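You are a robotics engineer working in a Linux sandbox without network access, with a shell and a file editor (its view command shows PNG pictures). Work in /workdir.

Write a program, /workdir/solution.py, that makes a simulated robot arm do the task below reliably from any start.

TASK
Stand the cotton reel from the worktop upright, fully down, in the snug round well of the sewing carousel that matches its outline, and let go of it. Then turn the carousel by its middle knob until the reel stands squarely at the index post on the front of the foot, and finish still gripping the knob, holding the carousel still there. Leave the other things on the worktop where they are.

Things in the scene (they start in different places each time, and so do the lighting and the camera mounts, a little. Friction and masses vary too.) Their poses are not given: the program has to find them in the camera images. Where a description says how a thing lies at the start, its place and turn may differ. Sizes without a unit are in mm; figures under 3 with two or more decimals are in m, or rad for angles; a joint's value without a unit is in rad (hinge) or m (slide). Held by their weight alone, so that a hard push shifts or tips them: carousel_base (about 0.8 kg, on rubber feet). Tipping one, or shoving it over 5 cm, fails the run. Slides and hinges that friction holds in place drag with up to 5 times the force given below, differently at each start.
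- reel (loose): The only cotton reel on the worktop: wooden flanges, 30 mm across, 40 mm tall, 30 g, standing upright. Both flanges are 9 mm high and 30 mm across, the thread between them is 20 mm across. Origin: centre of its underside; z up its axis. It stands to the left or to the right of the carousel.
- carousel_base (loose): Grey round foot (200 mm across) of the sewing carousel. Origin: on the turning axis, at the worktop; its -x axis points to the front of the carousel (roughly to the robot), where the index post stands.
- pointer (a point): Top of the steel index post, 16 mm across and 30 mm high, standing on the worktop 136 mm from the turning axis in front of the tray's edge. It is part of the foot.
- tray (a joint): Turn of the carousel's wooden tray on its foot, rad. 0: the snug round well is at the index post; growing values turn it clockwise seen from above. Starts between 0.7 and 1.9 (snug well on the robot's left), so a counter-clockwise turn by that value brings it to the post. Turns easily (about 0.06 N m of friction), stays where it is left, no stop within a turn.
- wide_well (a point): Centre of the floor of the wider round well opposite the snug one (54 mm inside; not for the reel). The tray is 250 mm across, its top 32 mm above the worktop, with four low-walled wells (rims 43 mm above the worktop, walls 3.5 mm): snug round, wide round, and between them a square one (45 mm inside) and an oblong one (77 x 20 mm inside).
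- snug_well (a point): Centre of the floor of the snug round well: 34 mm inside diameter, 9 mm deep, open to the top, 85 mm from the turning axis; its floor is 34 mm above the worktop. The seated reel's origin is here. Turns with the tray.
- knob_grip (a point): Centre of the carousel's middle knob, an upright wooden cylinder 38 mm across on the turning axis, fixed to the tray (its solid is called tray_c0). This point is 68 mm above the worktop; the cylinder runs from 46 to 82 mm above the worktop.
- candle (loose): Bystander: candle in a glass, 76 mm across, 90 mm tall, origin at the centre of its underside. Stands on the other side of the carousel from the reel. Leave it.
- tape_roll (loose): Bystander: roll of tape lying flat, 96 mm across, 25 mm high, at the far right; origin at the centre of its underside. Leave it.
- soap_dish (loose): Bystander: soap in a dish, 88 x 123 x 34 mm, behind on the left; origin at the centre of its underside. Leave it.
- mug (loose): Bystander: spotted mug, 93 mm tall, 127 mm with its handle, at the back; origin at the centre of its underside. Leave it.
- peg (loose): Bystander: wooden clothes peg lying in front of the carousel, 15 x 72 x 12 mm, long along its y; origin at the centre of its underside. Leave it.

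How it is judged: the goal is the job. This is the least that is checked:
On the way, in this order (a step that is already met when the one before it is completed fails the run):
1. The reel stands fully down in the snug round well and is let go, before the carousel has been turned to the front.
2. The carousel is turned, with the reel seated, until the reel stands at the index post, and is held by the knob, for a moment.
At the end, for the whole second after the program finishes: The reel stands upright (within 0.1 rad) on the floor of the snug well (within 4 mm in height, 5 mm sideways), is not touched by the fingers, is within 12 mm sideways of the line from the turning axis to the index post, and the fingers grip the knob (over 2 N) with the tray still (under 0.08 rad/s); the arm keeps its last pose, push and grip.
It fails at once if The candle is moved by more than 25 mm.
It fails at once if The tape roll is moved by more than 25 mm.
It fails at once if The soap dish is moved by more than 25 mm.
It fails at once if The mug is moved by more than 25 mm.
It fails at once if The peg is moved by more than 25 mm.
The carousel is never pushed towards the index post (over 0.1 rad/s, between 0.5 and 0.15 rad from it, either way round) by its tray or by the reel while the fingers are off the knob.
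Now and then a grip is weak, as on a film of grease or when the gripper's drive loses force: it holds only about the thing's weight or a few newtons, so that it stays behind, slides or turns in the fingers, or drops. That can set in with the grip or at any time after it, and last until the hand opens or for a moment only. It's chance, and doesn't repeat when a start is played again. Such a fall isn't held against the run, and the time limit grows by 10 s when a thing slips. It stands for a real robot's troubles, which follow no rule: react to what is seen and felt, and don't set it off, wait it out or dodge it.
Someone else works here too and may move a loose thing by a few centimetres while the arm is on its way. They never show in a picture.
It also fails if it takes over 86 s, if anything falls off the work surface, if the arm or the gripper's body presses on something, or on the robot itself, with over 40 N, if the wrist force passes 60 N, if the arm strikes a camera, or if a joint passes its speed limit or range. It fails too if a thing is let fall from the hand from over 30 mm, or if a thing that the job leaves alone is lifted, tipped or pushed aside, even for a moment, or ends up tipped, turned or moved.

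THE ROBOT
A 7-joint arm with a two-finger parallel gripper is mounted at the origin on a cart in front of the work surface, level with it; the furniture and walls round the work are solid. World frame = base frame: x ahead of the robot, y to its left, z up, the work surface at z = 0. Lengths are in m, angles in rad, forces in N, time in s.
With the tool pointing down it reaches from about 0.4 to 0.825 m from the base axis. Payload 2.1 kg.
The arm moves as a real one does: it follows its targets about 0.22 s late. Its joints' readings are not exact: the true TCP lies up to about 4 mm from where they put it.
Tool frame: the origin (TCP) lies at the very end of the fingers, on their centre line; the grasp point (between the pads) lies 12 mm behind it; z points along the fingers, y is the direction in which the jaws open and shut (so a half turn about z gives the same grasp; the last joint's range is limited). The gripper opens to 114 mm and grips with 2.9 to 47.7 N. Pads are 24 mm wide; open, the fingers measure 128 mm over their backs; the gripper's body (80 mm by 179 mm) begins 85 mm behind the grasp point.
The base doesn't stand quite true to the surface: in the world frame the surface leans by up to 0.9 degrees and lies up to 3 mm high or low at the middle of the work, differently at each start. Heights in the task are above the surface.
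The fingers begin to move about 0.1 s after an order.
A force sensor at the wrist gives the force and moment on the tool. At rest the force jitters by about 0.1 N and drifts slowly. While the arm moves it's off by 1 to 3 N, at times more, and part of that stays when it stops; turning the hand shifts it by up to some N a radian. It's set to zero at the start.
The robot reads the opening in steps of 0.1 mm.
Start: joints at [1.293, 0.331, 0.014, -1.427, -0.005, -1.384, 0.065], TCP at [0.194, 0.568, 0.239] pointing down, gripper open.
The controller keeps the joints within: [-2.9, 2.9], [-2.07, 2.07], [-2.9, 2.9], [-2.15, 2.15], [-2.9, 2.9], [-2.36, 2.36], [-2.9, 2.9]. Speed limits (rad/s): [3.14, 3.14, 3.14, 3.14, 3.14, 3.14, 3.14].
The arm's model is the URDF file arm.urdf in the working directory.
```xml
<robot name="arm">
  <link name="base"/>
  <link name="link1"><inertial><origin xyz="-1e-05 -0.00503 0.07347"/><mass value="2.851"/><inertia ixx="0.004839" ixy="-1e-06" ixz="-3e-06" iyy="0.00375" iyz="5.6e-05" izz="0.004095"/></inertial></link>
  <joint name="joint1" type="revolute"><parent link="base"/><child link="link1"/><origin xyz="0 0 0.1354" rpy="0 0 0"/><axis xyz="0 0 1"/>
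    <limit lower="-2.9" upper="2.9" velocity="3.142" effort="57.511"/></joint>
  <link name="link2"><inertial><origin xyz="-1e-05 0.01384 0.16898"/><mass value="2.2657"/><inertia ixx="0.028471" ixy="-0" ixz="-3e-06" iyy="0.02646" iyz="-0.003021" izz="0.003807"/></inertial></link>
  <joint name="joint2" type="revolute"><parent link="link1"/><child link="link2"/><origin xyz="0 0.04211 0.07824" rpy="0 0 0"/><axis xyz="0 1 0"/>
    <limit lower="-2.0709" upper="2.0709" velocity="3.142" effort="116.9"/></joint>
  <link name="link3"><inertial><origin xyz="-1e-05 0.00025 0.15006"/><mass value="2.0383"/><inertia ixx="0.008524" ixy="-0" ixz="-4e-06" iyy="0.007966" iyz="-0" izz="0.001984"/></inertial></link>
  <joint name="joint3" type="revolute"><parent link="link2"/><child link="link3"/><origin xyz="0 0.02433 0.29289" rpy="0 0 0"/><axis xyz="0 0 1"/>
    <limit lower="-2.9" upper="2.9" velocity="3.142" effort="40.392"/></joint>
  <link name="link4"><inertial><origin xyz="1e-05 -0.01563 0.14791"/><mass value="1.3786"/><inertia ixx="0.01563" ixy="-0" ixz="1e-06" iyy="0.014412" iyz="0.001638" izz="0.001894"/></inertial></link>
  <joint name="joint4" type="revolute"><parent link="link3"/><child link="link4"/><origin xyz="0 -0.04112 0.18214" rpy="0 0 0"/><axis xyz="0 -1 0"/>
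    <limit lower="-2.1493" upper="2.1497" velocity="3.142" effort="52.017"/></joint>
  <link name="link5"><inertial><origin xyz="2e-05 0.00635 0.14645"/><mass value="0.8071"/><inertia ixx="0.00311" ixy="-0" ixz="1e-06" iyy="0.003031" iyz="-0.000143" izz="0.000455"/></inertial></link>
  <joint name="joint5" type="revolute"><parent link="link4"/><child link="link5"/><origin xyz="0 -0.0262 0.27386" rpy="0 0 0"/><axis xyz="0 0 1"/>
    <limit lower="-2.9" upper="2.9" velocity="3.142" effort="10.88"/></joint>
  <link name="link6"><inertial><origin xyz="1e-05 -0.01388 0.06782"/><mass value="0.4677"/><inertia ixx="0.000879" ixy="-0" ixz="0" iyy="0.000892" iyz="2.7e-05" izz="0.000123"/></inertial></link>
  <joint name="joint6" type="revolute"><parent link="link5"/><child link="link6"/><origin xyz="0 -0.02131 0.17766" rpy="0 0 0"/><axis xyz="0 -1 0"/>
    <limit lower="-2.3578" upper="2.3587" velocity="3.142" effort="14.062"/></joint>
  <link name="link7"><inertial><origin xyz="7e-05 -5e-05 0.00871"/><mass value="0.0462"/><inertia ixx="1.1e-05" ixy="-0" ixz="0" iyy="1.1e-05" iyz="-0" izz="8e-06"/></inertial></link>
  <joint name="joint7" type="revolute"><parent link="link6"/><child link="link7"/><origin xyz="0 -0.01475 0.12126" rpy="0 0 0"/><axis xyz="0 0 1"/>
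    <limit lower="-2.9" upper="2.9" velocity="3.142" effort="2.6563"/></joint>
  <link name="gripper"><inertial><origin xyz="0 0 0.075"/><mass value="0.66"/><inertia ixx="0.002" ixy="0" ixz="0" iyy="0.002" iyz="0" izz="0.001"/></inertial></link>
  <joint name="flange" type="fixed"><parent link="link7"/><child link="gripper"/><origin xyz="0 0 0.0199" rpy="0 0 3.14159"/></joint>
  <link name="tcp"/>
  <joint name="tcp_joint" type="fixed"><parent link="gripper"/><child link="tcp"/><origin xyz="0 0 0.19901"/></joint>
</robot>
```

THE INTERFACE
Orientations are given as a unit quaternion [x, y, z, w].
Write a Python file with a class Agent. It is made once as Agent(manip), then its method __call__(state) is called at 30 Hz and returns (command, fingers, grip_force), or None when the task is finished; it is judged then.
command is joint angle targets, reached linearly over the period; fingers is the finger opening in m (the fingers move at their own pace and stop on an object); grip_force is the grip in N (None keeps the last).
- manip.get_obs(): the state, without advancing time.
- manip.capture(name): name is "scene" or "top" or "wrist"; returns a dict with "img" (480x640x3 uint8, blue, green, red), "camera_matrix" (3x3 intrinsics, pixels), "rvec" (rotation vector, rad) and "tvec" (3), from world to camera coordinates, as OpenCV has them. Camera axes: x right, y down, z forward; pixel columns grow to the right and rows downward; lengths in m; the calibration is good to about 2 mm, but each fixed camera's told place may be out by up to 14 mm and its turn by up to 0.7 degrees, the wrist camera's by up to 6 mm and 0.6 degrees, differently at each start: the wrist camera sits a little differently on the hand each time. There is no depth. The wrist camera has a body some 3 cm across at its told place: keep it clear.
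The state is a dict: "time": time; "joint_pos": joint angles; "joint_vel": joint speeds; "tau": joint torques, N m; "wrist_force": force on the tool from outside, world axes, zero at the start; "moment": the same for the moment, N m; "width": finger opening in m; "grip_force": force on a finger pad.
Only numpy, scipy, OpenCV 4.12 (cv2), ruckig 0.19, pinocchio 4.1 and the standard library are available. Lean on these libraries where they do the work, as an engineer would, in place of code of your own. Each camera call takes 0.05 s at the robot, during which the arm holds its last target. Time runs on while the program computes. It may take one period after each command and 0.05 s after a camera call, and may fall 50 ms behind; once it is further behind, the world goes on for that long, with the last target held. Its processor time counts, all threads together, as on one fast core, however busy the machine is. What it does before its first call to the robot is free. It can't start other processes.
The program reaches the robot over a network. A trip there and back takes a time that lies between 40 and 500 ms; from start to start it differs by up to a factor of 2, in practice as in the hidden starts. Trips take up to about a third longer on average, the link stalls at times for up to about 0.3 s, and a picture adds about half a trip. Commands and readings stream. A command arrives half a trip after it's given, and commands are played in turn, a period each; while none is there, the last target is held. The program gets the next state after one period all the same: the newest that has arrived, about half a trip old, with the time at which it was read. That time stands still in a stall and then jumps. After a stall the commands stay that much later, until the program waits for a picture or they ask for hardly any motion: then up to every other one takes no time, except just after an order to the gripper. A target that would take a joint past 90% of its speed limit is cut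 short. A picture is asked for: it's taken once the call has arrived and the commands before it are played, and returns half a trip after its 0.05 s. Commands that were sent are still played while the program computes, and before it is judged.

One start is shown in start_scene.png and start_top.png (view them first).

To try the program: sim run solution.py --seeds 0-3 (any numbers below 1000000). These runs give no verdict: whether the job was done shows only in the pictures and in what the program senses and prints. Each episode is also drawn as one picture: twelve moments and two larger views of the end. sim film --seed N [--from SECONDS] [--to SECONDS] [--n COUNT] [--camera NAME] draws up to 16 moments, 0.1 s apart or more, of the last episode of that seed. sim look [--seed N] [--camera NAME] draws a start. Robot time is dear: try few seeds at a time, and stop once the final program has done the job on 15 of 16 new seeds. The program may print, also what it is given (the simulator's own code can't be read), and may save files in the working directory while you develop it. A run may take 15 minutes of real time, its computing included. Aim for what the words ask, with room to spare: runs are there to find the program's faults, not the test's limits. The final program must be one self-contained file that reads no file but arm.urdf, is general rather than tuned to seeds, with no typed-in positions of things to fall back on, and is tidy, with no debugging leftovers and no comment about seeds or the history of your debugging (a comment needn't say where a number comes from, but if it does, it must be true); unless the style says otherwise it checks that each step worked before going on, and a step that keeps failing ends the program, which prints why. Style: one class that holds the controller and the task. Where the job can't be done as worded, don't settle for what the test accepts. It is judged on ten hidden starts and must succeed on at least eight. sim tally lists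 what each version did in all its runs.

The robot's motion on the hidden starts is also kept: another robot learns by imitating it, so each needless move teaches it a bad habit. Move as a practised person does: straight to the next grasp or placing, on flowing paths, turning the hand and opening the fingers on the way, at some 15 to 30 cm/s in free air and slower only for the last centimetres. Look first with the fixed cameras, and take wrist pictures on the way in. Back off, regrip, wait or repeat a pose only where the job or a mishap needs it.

View /workdir/start_scene.png

View /workdir/start_top.png

```bash
cd /workdir; ls -la; sim --help; sim run --help; sim look --help; sim film --help; nproc; python3 -V
```

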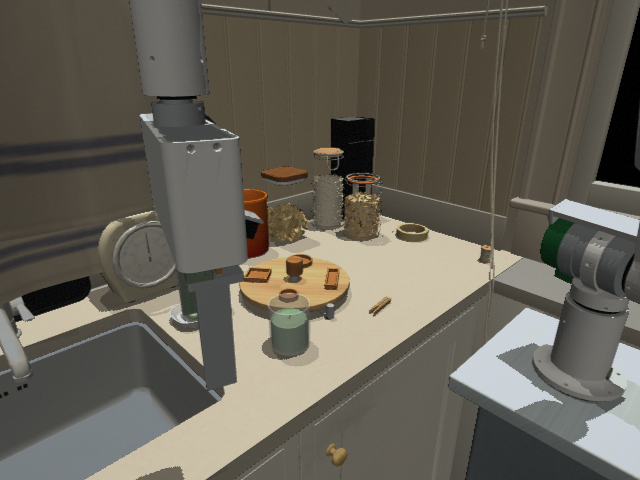

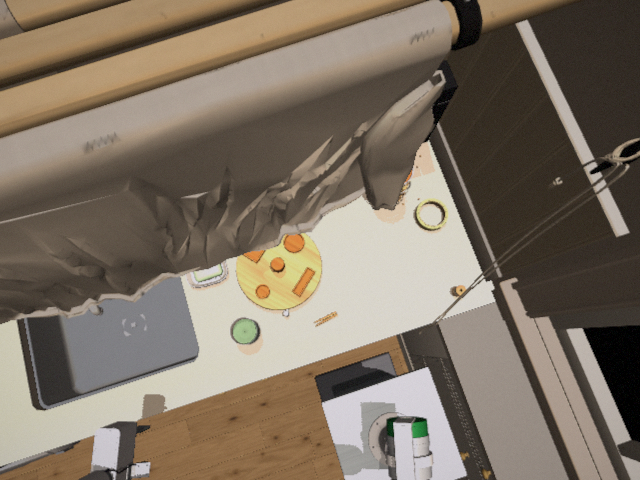

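```text
total 896
drwxr-xr-x  3 agent agent   4096 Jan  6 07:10 .
drwxr-xr-x 23 root  root    4096 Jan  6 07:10 ..
-rw-r--r--  1 agent agent   3466 Jan  1  1970 arm.urdf
drwxr-xr-x  2 agent agent   4096 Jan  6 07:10 pics
-rw-r--r--  1 agent agent 402981 Jan  1  1970 start_scene.png
-rw-r--r--  1 agent agent 491735 Jan  1  1970 start_top.png
usage: sim [-h] {run,look,film,tally} ...

positional arguments:
  {run,look,film,tally}

options:
  -h, --help            show this help message and exit
usage: sim run [-h] [--seeds SEEDS] [--film] program

positional arguments:
  program

options:
  -h, --help     show this help message and exit
  --seeds SEEDS
  --film
usage: sim look [-h] [--seed SEED] [--camera CAMERA]

options:
  -h, --help       show this help message and exit
  --seed SEED
  --camera CAMERA
usage: sim film [-h] [--seed SEED] [--from START] [--to STOP] [--n N]
                [--camera CAMERA]

options:
  -h, --help       show this help message and exit
  --seed SEED
  --from START
  --to STOP
  --n N
  --camera CAMERA
4
Python 3.13.15
```

```bash
cd /workdir; for s in 0 1 2 3; do for c in scene top wrist; do sim look --seed $s --camera $c; done; done; ls pics; sim tally
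```

```text
picture: /workdir/pics/look_1.png
picture: /workdir/pics/look_2.png
picture: /workdir/pics/look_3.png
picture: /workdir/pics/look_4.png
picture: /workdir/pics/look_5.png
picture: /workdir/pics/look_6.png
picture: /workdir/pics/look_7.png
picture: /workdir/pics/look_8.png
picture: /workdir/pics/look_9.png
picture: /workdir/pics/look_10.png
picture: /workdir/pics/look_11.png
picture: /workdir/pics/look_12.png
look_1.png
look_10.png
look_11.png
look_12.png
look_2.png
look_3.png
look_4.png
look_5.png
look_6.png
look_7.png
look_8.png
look_9.png
no runs yet
```

```bash
cd /workdir; python3 -c "
import cv2,numpy as np
I=[cv2.imread(f'pics/look_{i}.png') for i in range(1,13)]
print([i.shape for i in I])
cv2.imwrite('m.png',np.vstack([np.hstack(I[3*k:3*k+3]) for k in range(4)]))"
```

View /workdir/m.png

```text
[(480, 640, 3), (480, 640, 3), (480, 640, 3), (480, 640, 3), (480, 640, 3), (480, 640, 3), (480, 640, 3), (480, 640, 3), (480, 640, 3), (480, 640, 3), (480, 640, 3), (480, 640, 3)]
```

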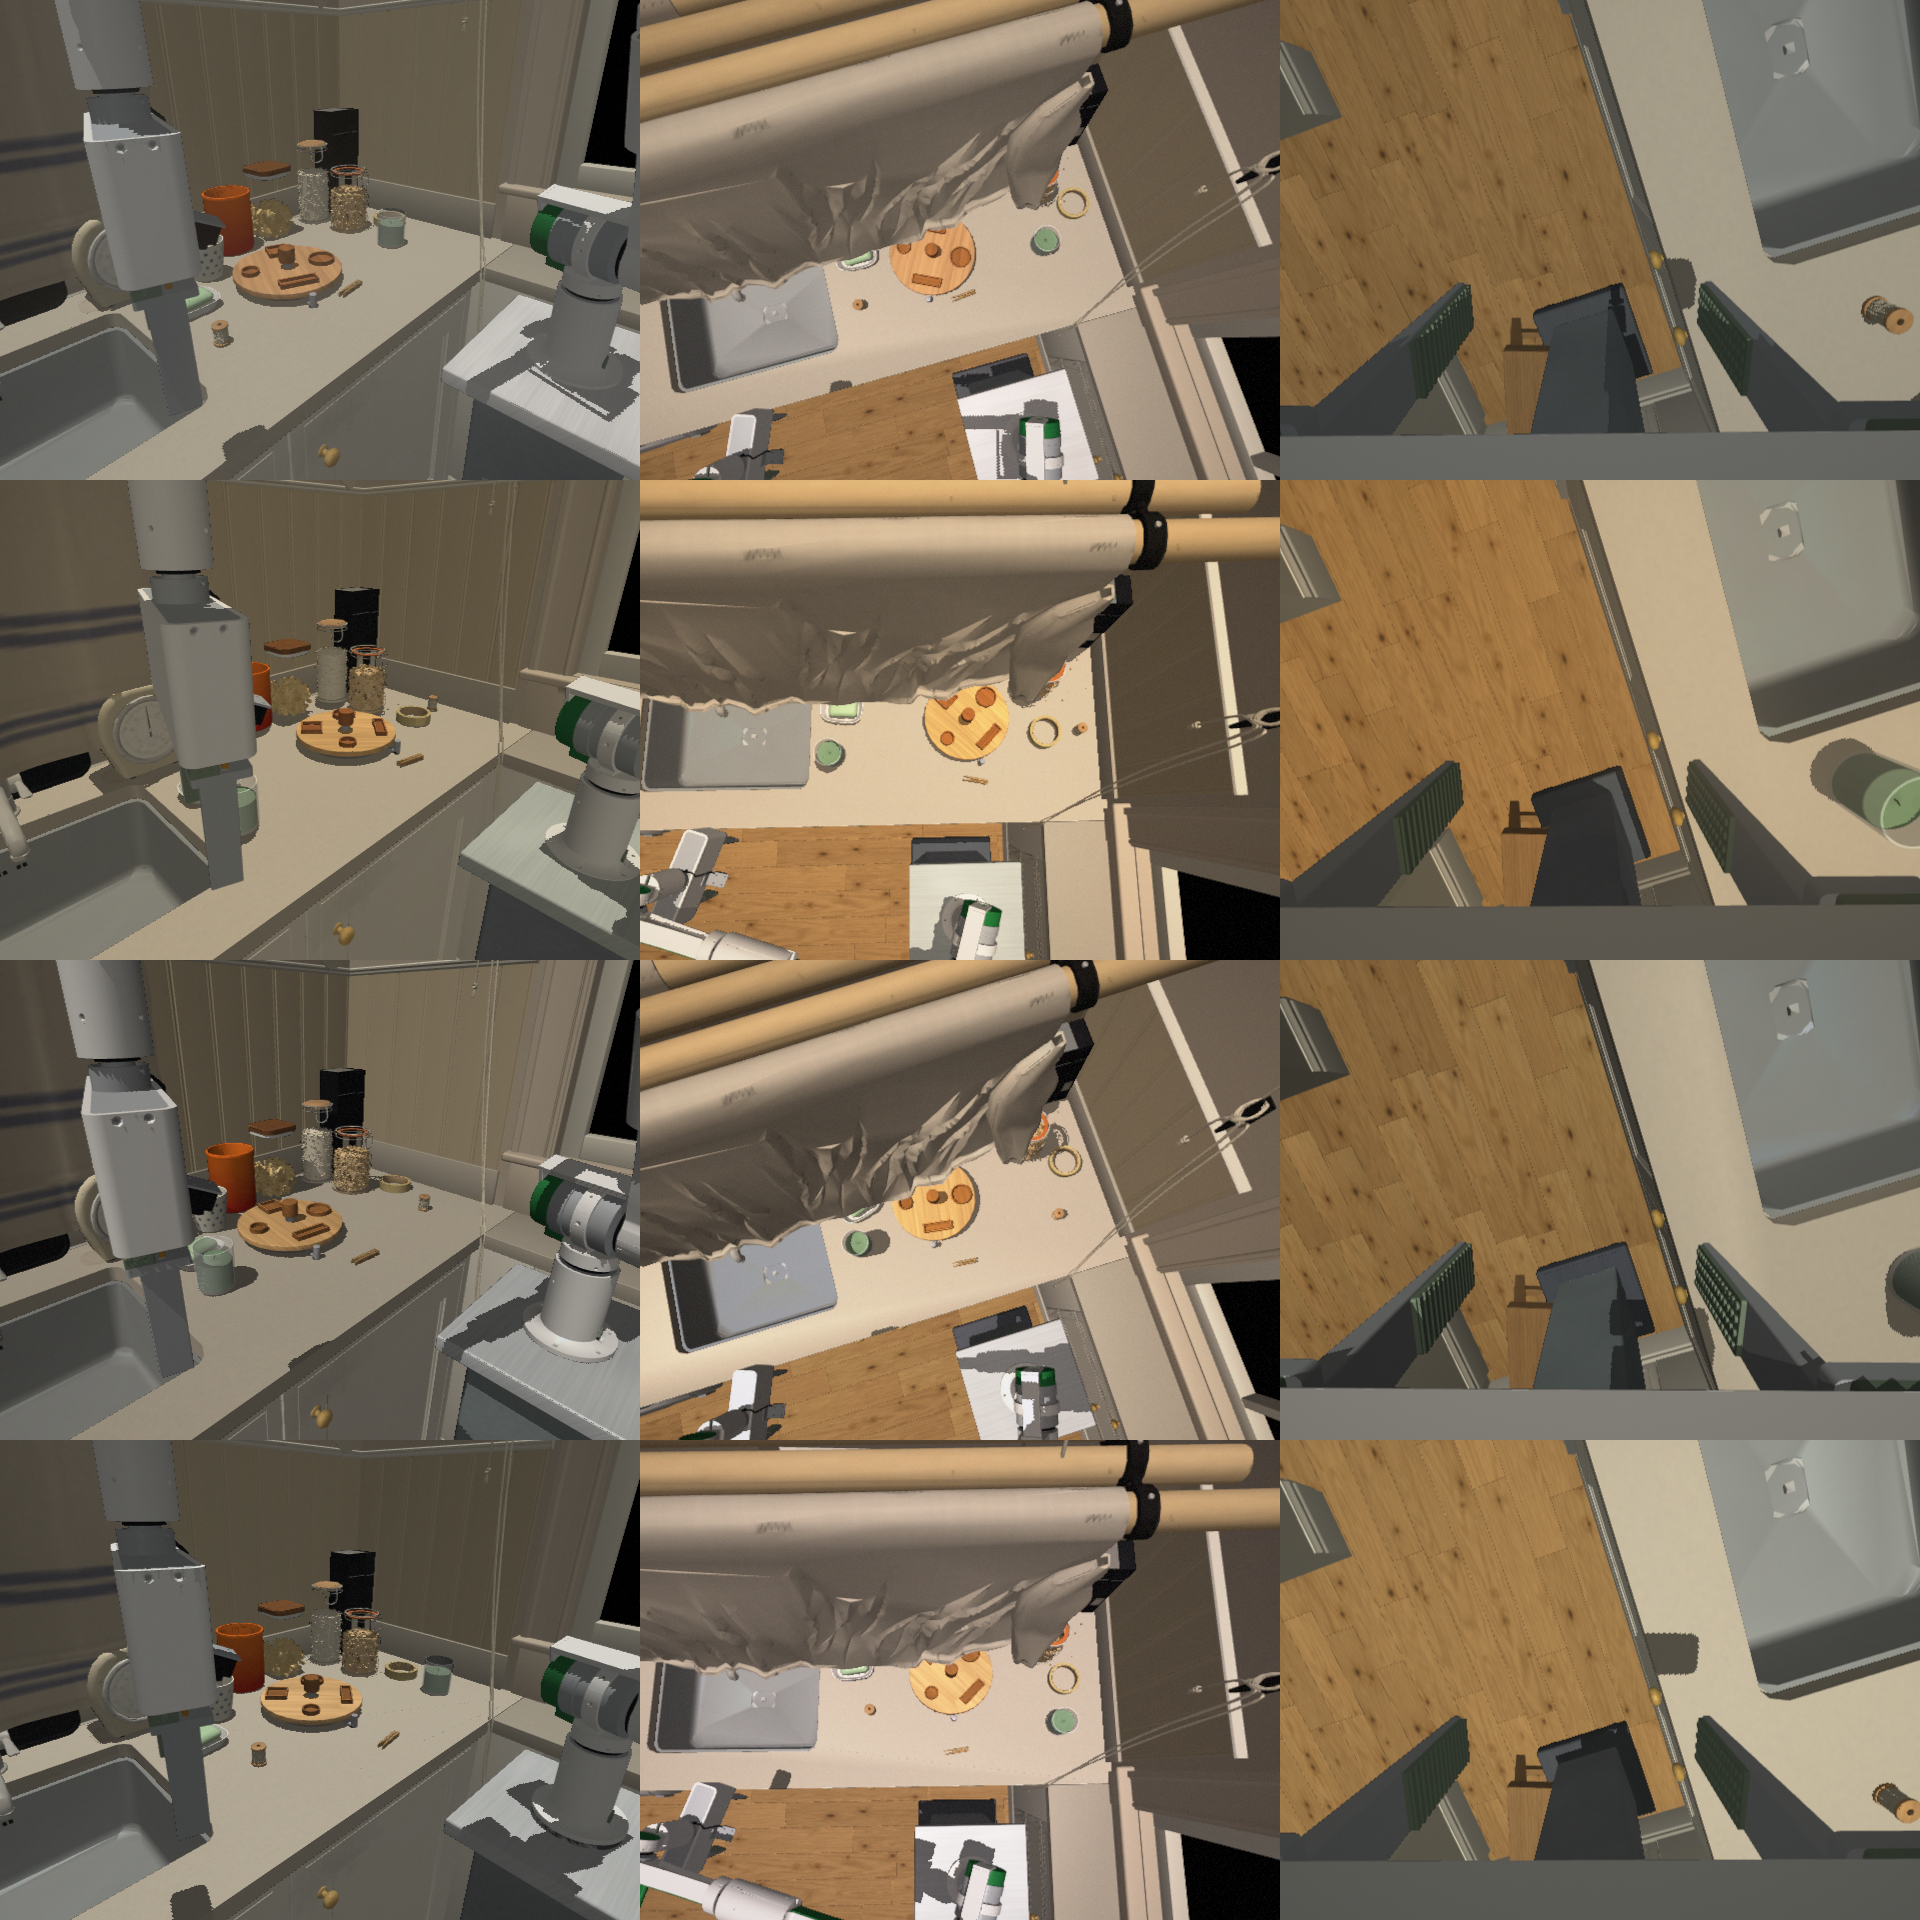

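```bash
cd /workdir; mkdir -p data; cat > probe.py <<'E'
import pickle,glob,numpy as np
class Agent:
    def __init__(s,m): s.m=m
    def __call__(s,st):
        d={'st':st}
        for c in('scene','top','wrist'):
            d[c]=s.m.capture(c); print(c,s.m.get_obs()['time'])
        n=len(glob.glob('data/start_*.pkl'))
        import os
        n=hash(d['top']['img'].tobytes())%100000
        pickle.dump(d,open(f'data/start_{n}.pkl','wb')); print(n)
        return None
E
time sim run probe.py --seeds 0-11; ls data
```

```text
seed 0: ran (2.5 s)
  peaks (forces smoothed over 0.04 s; joint_speed as a share of its limit): {'wrist_N': 0.01, 'joint_speed': 0.0}
  printed:
    scene 0.2667
    top 0.6833
    wrist 1.0667
    67786
seed 1: ran (2.46 s)
  peaks (forces smoothed over 0.04 s; joint_speed as a share of its limit): {'wrist_N': 0.24, 'joint_speed': 0.01}
  printed:
    scene 0.2583
    top 0.6333
    wrist 1.0417
    86659
seed 2: ran (2.49 s)
  peaks (forces smoothed over 0.04 s; joint_speed as a share of its limit): {'wrist_N': 0.02, 'joint_speed': 0.0}
  printed:
    scene 0.2917
    top 0.6833
    wrist 1.075
    42549
seed 3: ran (2.8 s)
  peaks (forces smoothed over 0.04 s; joint_speed as a share of its limit): {'wrist_N': 0.31, 'joint_speed': 0.01}
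  printed:
    scene 0.3417
    top 0.8167
    wrist 1.3583
    18327
seed 4: ran (2.44 s)
  peaks (forces smoothed over 0.04 s; joint_speed as a share of its limit): {'wrist_N': 0.26, 'joint_speed': 0.0}
  printed:
    scene 0.2833
    top 0.625
    wrist 1.0417
    8558
seed 5: ran (3.07 s)
  peaks (forces smoothed over 0.04 s; joint_speed as a share of its limit): {'wrist_N': 0.01, 'joint_speed': 0.0}
  printed:
    scene 0.4833
    top 1.0333
    wrist 1.5833
    83468
seed 6: ran (3.23 s)
  peaks (forces smoothed over 0.04 s; joint_speed as a share of its limit): {'wrist_N': 0.36, 'joint_speed': 0.01}
  printed:
    scene 0.4583
    top 0.95
    wrist 1.7333
    8278
seed 7: ran (2.47 s)
  peaks (forces smoothed over 0.04 s; joint_speed as a share of its limit): {'wrist_N': 0.28, 'joint_speed': 0.0}
  printed:
    scene 0.2583
    top 0.675
    wrist 1.05
    66150
seed 8: ran (2.8 s)
  peaks (forces smoothed over 0.04 s; joint_speed as a share of its limit): {'wrist_N': 0.22, 'joint_speed': 0.0}
  printed:
    scene 0.3833
    top 0.8417
    wrist 1.3667
    42
seed 9: ran (2.48 s)
  peaks (forces smoothed over 0.04 s; joint_speed as a share of its limit): {'wrist_N': 0.28, 'joint_speed': 0.0}
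  printed:
    scene 0.2583
    top 0.6333
    wrist 1.075
    9183
seed 10: ran (2.39 s)
  peaks (forces smoothed over 0.04 s; joint_speed as a share of its limit): {'wrist_N': 0.53, 'joint_speed': 0.01}
  printed:
    scene 0.275
    top 0.625
    wrist 0.9083
    19905
seed 11: ran (3.08 s)
  peaks (forces smoothed over 0.04 s; joint_speed as a share of its limit): {'wrist_N': 0.3, 'joint_speed': 0.01}
  printed:
    scene 0.4417
    top 1.0083
    wrist 1.575
    94510
12 run
start_18327.pkl
start_19905.pkl
start_42.pkl
start_42549.pkl
start_66150.pkl
start_67786.pkl
start_8278.pkl
start_83468.pkl
start_8558.pkl
start_86659.pkl
start_9183.pkl
start_94510.pkl

real	0m20.047s
user	0m0.025s
sys	0m0.013s
```

```bash
cd /workdir; i=0; for n in 67786 86659 42549 18327 8558 83468 8278 66150 42 9183 19905 94510; do mv data/start_$n.pkl data/s$i.pkl; i=$((i+1)); done
cat > u.py <<'E'
import pickle,cv2,numpy as np,pinocchio as pin
np.set_printoptions(precision=4,suppress=True,linewidth=150)
M=pin.buildModelFromUrdf('arm.urdf');D=M.createData()
def fk(q):
    pin.framesForwardKinematics(M,D,np.array(q));return D.oMf[M.getFrameId('tcp')].homogeneous.copy()
def camT(c):
    R=cv2.Rodrigues(np.array(c['rvec']))[0];T=np.eye(4);T[:3,:3]=R.T;T[:3,3]=-R.T@np.ravel(c['tvec']);return T
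def ortho(c,z,x0=.2,x1=.95,y0=-.55,y1=.55,r=.001):
    X,Y=np.meshgrid(np.arange(x1,x0,-r),np.arange(y1,y0,-r),indexing='ij')
    P=np.stack([X,Y,np.full_like(X,z)],-1)
    R=cv2.Rodrigues(np.array(c['rvec']))[0];p=(P@R.T+np.ravel(c['tvec']))@np.array(c['camera_matrix']).T
    return cv2.remap(c['img'],(p[...,0]/p[...,2]).astype('f4'),(p[...,1]/p[...,2]).astype('f4'),cv2.INTER_CUBIC)
E
python3 -c "
from u import *
O=[]
for i in range(12):
    d=pickle.load(open(f'data/s{i}.pkl','rb'))
    if i<2:
        print(d['st']); print(fk(d['st']['joint_pos']))
        for c in('scene','top','wrist'): print(c,d[c].keys(),d[c]['camera_matrix'],camT(d[c]))
        print(np.linalg.inv(fk(d['st']['joint_pos']))@camT(d['wrist']))
    print(camT(d['scene'])[:3,3],camT(d['top'])[:3,3],(np.linalg.inv(fk(d['st']['joint_pos']))@camT(d['wrist']))[:3,3])
    O.append(ortho(d['top'],.03,x0=.25,x1=.85,r=.0015))
cv2.imwrite('m.png',np.vstack([np.hstack(O[3*k:3*k+3]) for k in range(4)]))
"
```

View /workdir/m.png

```text
{'time': 0.0, 'joint_pos': array([ 1.2931,  0.3306,  0.0173, -1.4273, -0.0001, -1.3803,  0.066 ]), 'joint_vel': array([-0.0008, -0.0005, -0.0005,  0.0006,  0.0011,  0.0015,  0.0002]), 'tau': array([  0.0263, -24.0579,  -0.8591,  12.5067,  -0.418 ,  -0.0163,   0.031 ]), 'wrist_force': array([0., 0., 0.]), 'moment': array([-0.004 , -0.0026, -0.0061]), 'grip_force': 0.0, 'width': 0.113544}
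[[ 0.3215  0.9469 -0.0045  0.1909]
 [ 0.9469 -0.3214  0.0047  0.5701]
 [ 0.003  -0.0058 -1.      0.2382]
 [ 0.      0.      0.      1.    ]]
scene dict_keys(['img', 'camera_matrix', 'rvec', 'tvec']) [[427.5479   0.     324.306 ]
 [  0.     427.5479 240.4413]
 [  0.       0.       1.    ]] [[-0.7267 -0.258   0.6366 -0.1112]
 [-0.6862  0.3148 -0.6558  0.6777]
 [-0.0312 -0.9134 -0.4058  0.482 ]
 [ 0.      0.      0.      1.    ]]
top dict_keys(['img', 'camera_matrix', 'rvec', 'tvec']) [[460.4898   0.     316.7954]
 [  0.     460.4898 240.7777]
 [  0.       0.       1.    ]] [[-0.2702 -0.9419  0.1995  0.3168]
 [-0.9628  0.2657 -0.0494  0.1082]
 [-0.0065 -0.2055 -0.9786  1.3625]
 [ 0.      0.      0.      1.    ]]
wrist dict_keys(['img', 'camera_matrix', 'rvec', 'tvec']) [[374.9081   0.     315.2861]
 [  0.     374.9081 244.0194]
 [  0.       0.       1.    ]] [[ 0.9473 -0.3103 -0.0798  0.2211]
 [-0.3204 -0.9199 -0.226   0.6342]
 [-0.0033  0.2396 -0.9709  0.4171]
 [ 0.      0.      0.      1.    ]]
[[ 0.0011 -0.9701 -0.2425  0.071 ]
 [ 1.      0.0004  0.0027  0.007 ]
 [-0.0025 -0.2425  0.9701 -0.1787]
 [ 0.      0.      0.      1.    ]]
[-0.1112  0.6777  0.482 ] [0.3168 0.1082 1.3625] [ 0.071   0.007  -0.1787]
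{'time': 0.0, 'joint_pos': array([ 1.2943,  0.3306,  0.0173, -1.4273, -0.0001, -1.3805,  0.0667]), 'joint_vel': array([-0.0017,  0.0001,  0.0006,  0.0012,  0.0008,  0.0027, -0.0014]), 'tau': array([ -0.2534, -23.7147,  -1.0637,  12.5633,  -0.4105,   0.0107,   0.0293]), 'wrist_force': array([0., 0., 0.]), 'moment': array([ 0.006 , -0.0137,  0.0041]), 'grip_force': 0.0, 'width': 0.113544}
[[ 0.321   0.9471 -0.0046  0.1901]
 [ 0.9471 -0.321   0.0045  0.5703]
 [ 0.0028 -0.0058 -1.      0.2382]
 [ 0.      0.      0.      1.    ]]
scene dict_keys(['img', 'camera_matrix', 'rvec', 'tvec']) [[427.5479   0.     324.306 ]
 [  0.     427.5479 240.4413]
 [  0.       0.       1.    ]] [[-0.6965 -0.2927  0.6551 -0.0859]
 [-0.7175  0.2825 -0.6367  0.7028]
 [ 0.0013 -0.9135 -0.4068  0.4762]
 [ 0.      0.      0.      1.    ]]
top dict_keys(['img', 'camera_matrix', 'rvec', 'tvec']) [[460.4898   0.     316.7954]
 [  0.     460.4898 240.7777]
 [  0.       0.       1.    ]] [[-0.0179 -0.9862  0.1647  0.3231]
 [-0.9983  0.0085 -0.0575  0.1131]
 [ 0.0553 -0.1654 -0.9847  1.3511]
 [ 0.      0.      0.      1.    ]]
wrist dict_keys(['img', 'camera_matrix', 'rvec', 'tvec']) [[374.9081   0.     315.2861]
 [  0.     374.9081 244.0194]
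 [  0.       0.       1.    ]] [[ 0.9476 -0.3094 -0.0797  0.2201]
 [-0.3195 -0.9202 -0.2262  0.6345]
 [-0.0034  0.2399 -0.9708  0.4171]
 [ 0.      0.      0.      1.    ]]
[[ 0.0016 -0.9701 -0.2426  0.071 ]
 [ 1.      0.0009  0.0027  0.0067]
 [-0.0024 -0.2426  0.9701 -0.1787]
 [ 0.      0.      0.      1.    ]]
[-0.0859  0.7028  0.4762] [0.3231 0.1131 1.3511] [ 0.071   0.0067 -0.1787]
[-0.1199  0.6829  0.4788] [0.296  0.0862 1.3854] [ 0.071   0.007  -0.1787]
[-0.1135  0.6993  0.4697] [0.2935 0.0947 1.3733] [ 0.0709  0.0072 -0.1787]
[-0.0964  0.7111  0.5046] [0.322  0.1125 1.3463] [ 0.0709  0.0069 -0.1787]
[-0.1005  0.7083  0.4798] [0.2875 0.09   1.3738] [ 0.071   0.007  -0.1787]
[-0.0864  0.715   0.5092] [0.3061 0.0874 1.3857] [ 0.0709  0.0068 -0.1787]
[-0.1307  0.6893  0.4703] [0.2962 0.1002 1.3475] [ 0.0709  0.0075 -0.1787]
[-0.1191  0.7066  0.491 ] [0.293  0.1121 1.3745] [ 0.071   0.0068 -0.1787]
[-0.115   0.7208  0.473 ] [0.3037 0.1148 1.3775] [ 0.0709  0.007  -0.1787]
[-0.1198  0.7074  0.4829] [0.3144 0.0914 1.3848] [ 0.0709  0.0072 -0.1787]
[-0.1283  0.71    0.4785] [0.2758 0.1127 1.3447] [ 0.071   0.0075 -0.1788]
```

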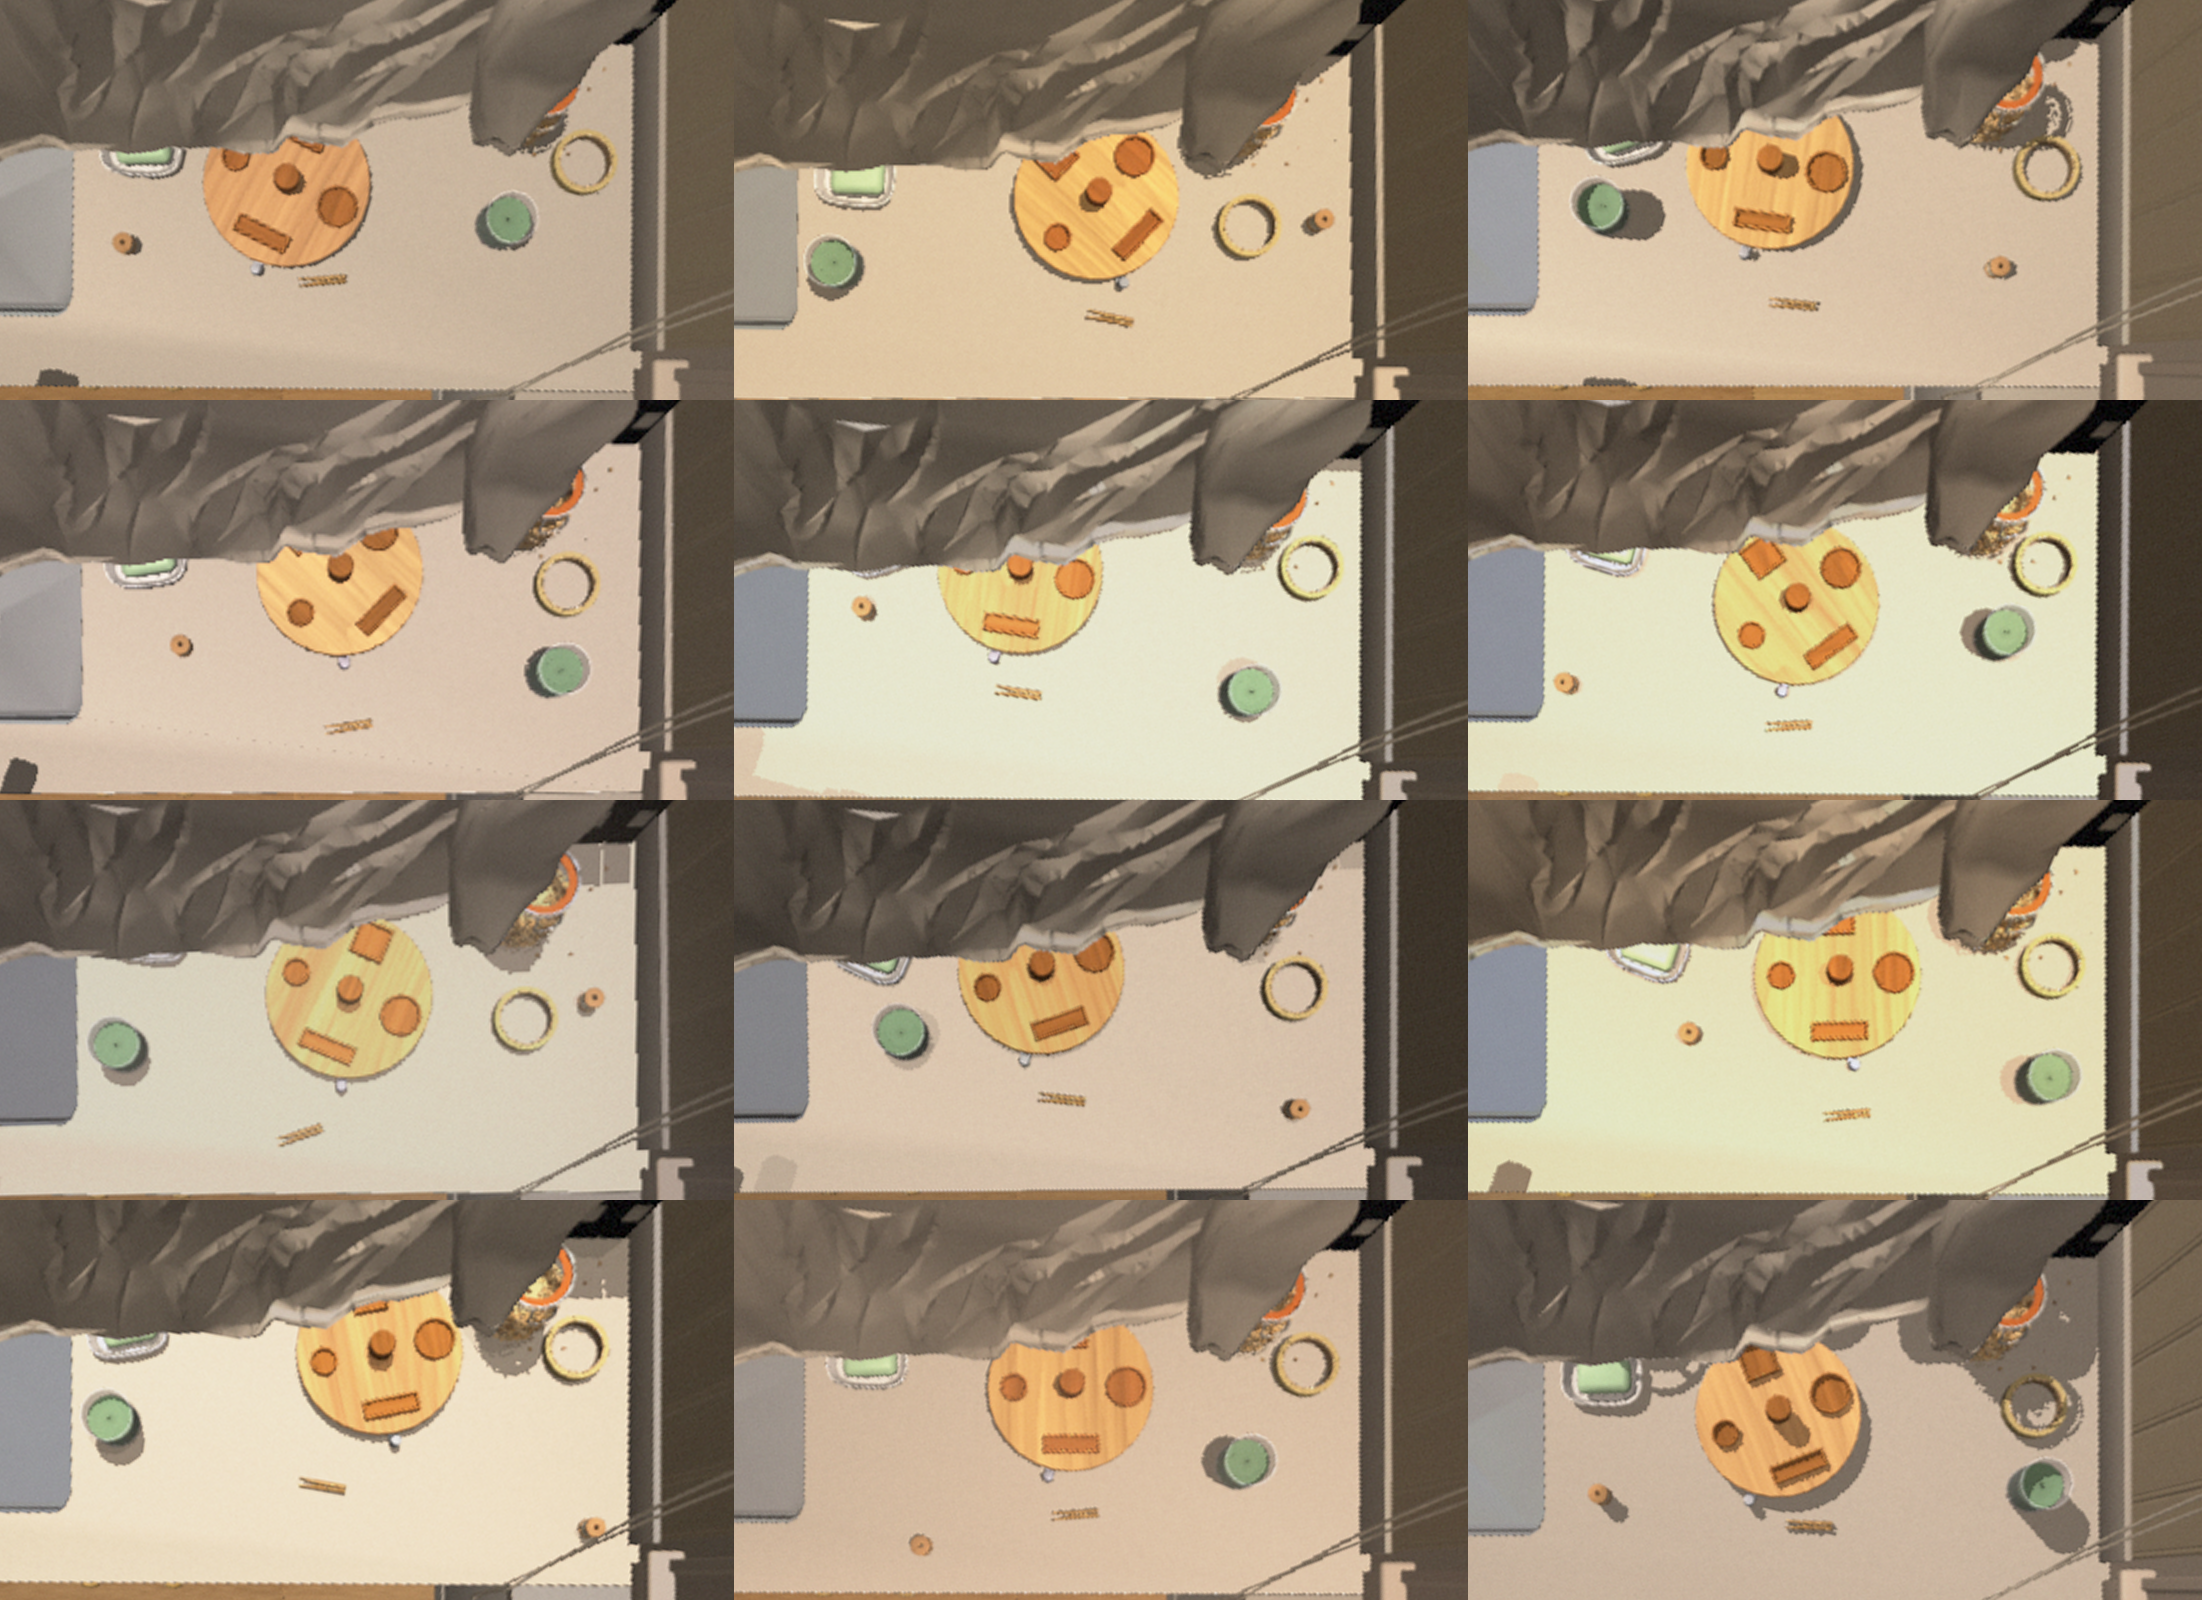

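```bash
cd /workdir; python3 -c "
from u import *
d=pickle.load(open('data/s0.pkl','rb'))
cv2.imwrite('m.png',np.vstack([cv2.resize(d[c]['img'],None,fx=2.5,fy=2.5,interpolation=cv2.INTER_CUBIC)[a:b] for c,a,b in(('scene',0,1000),('top',150,1100))]))
"
```

View /workdir/m.png

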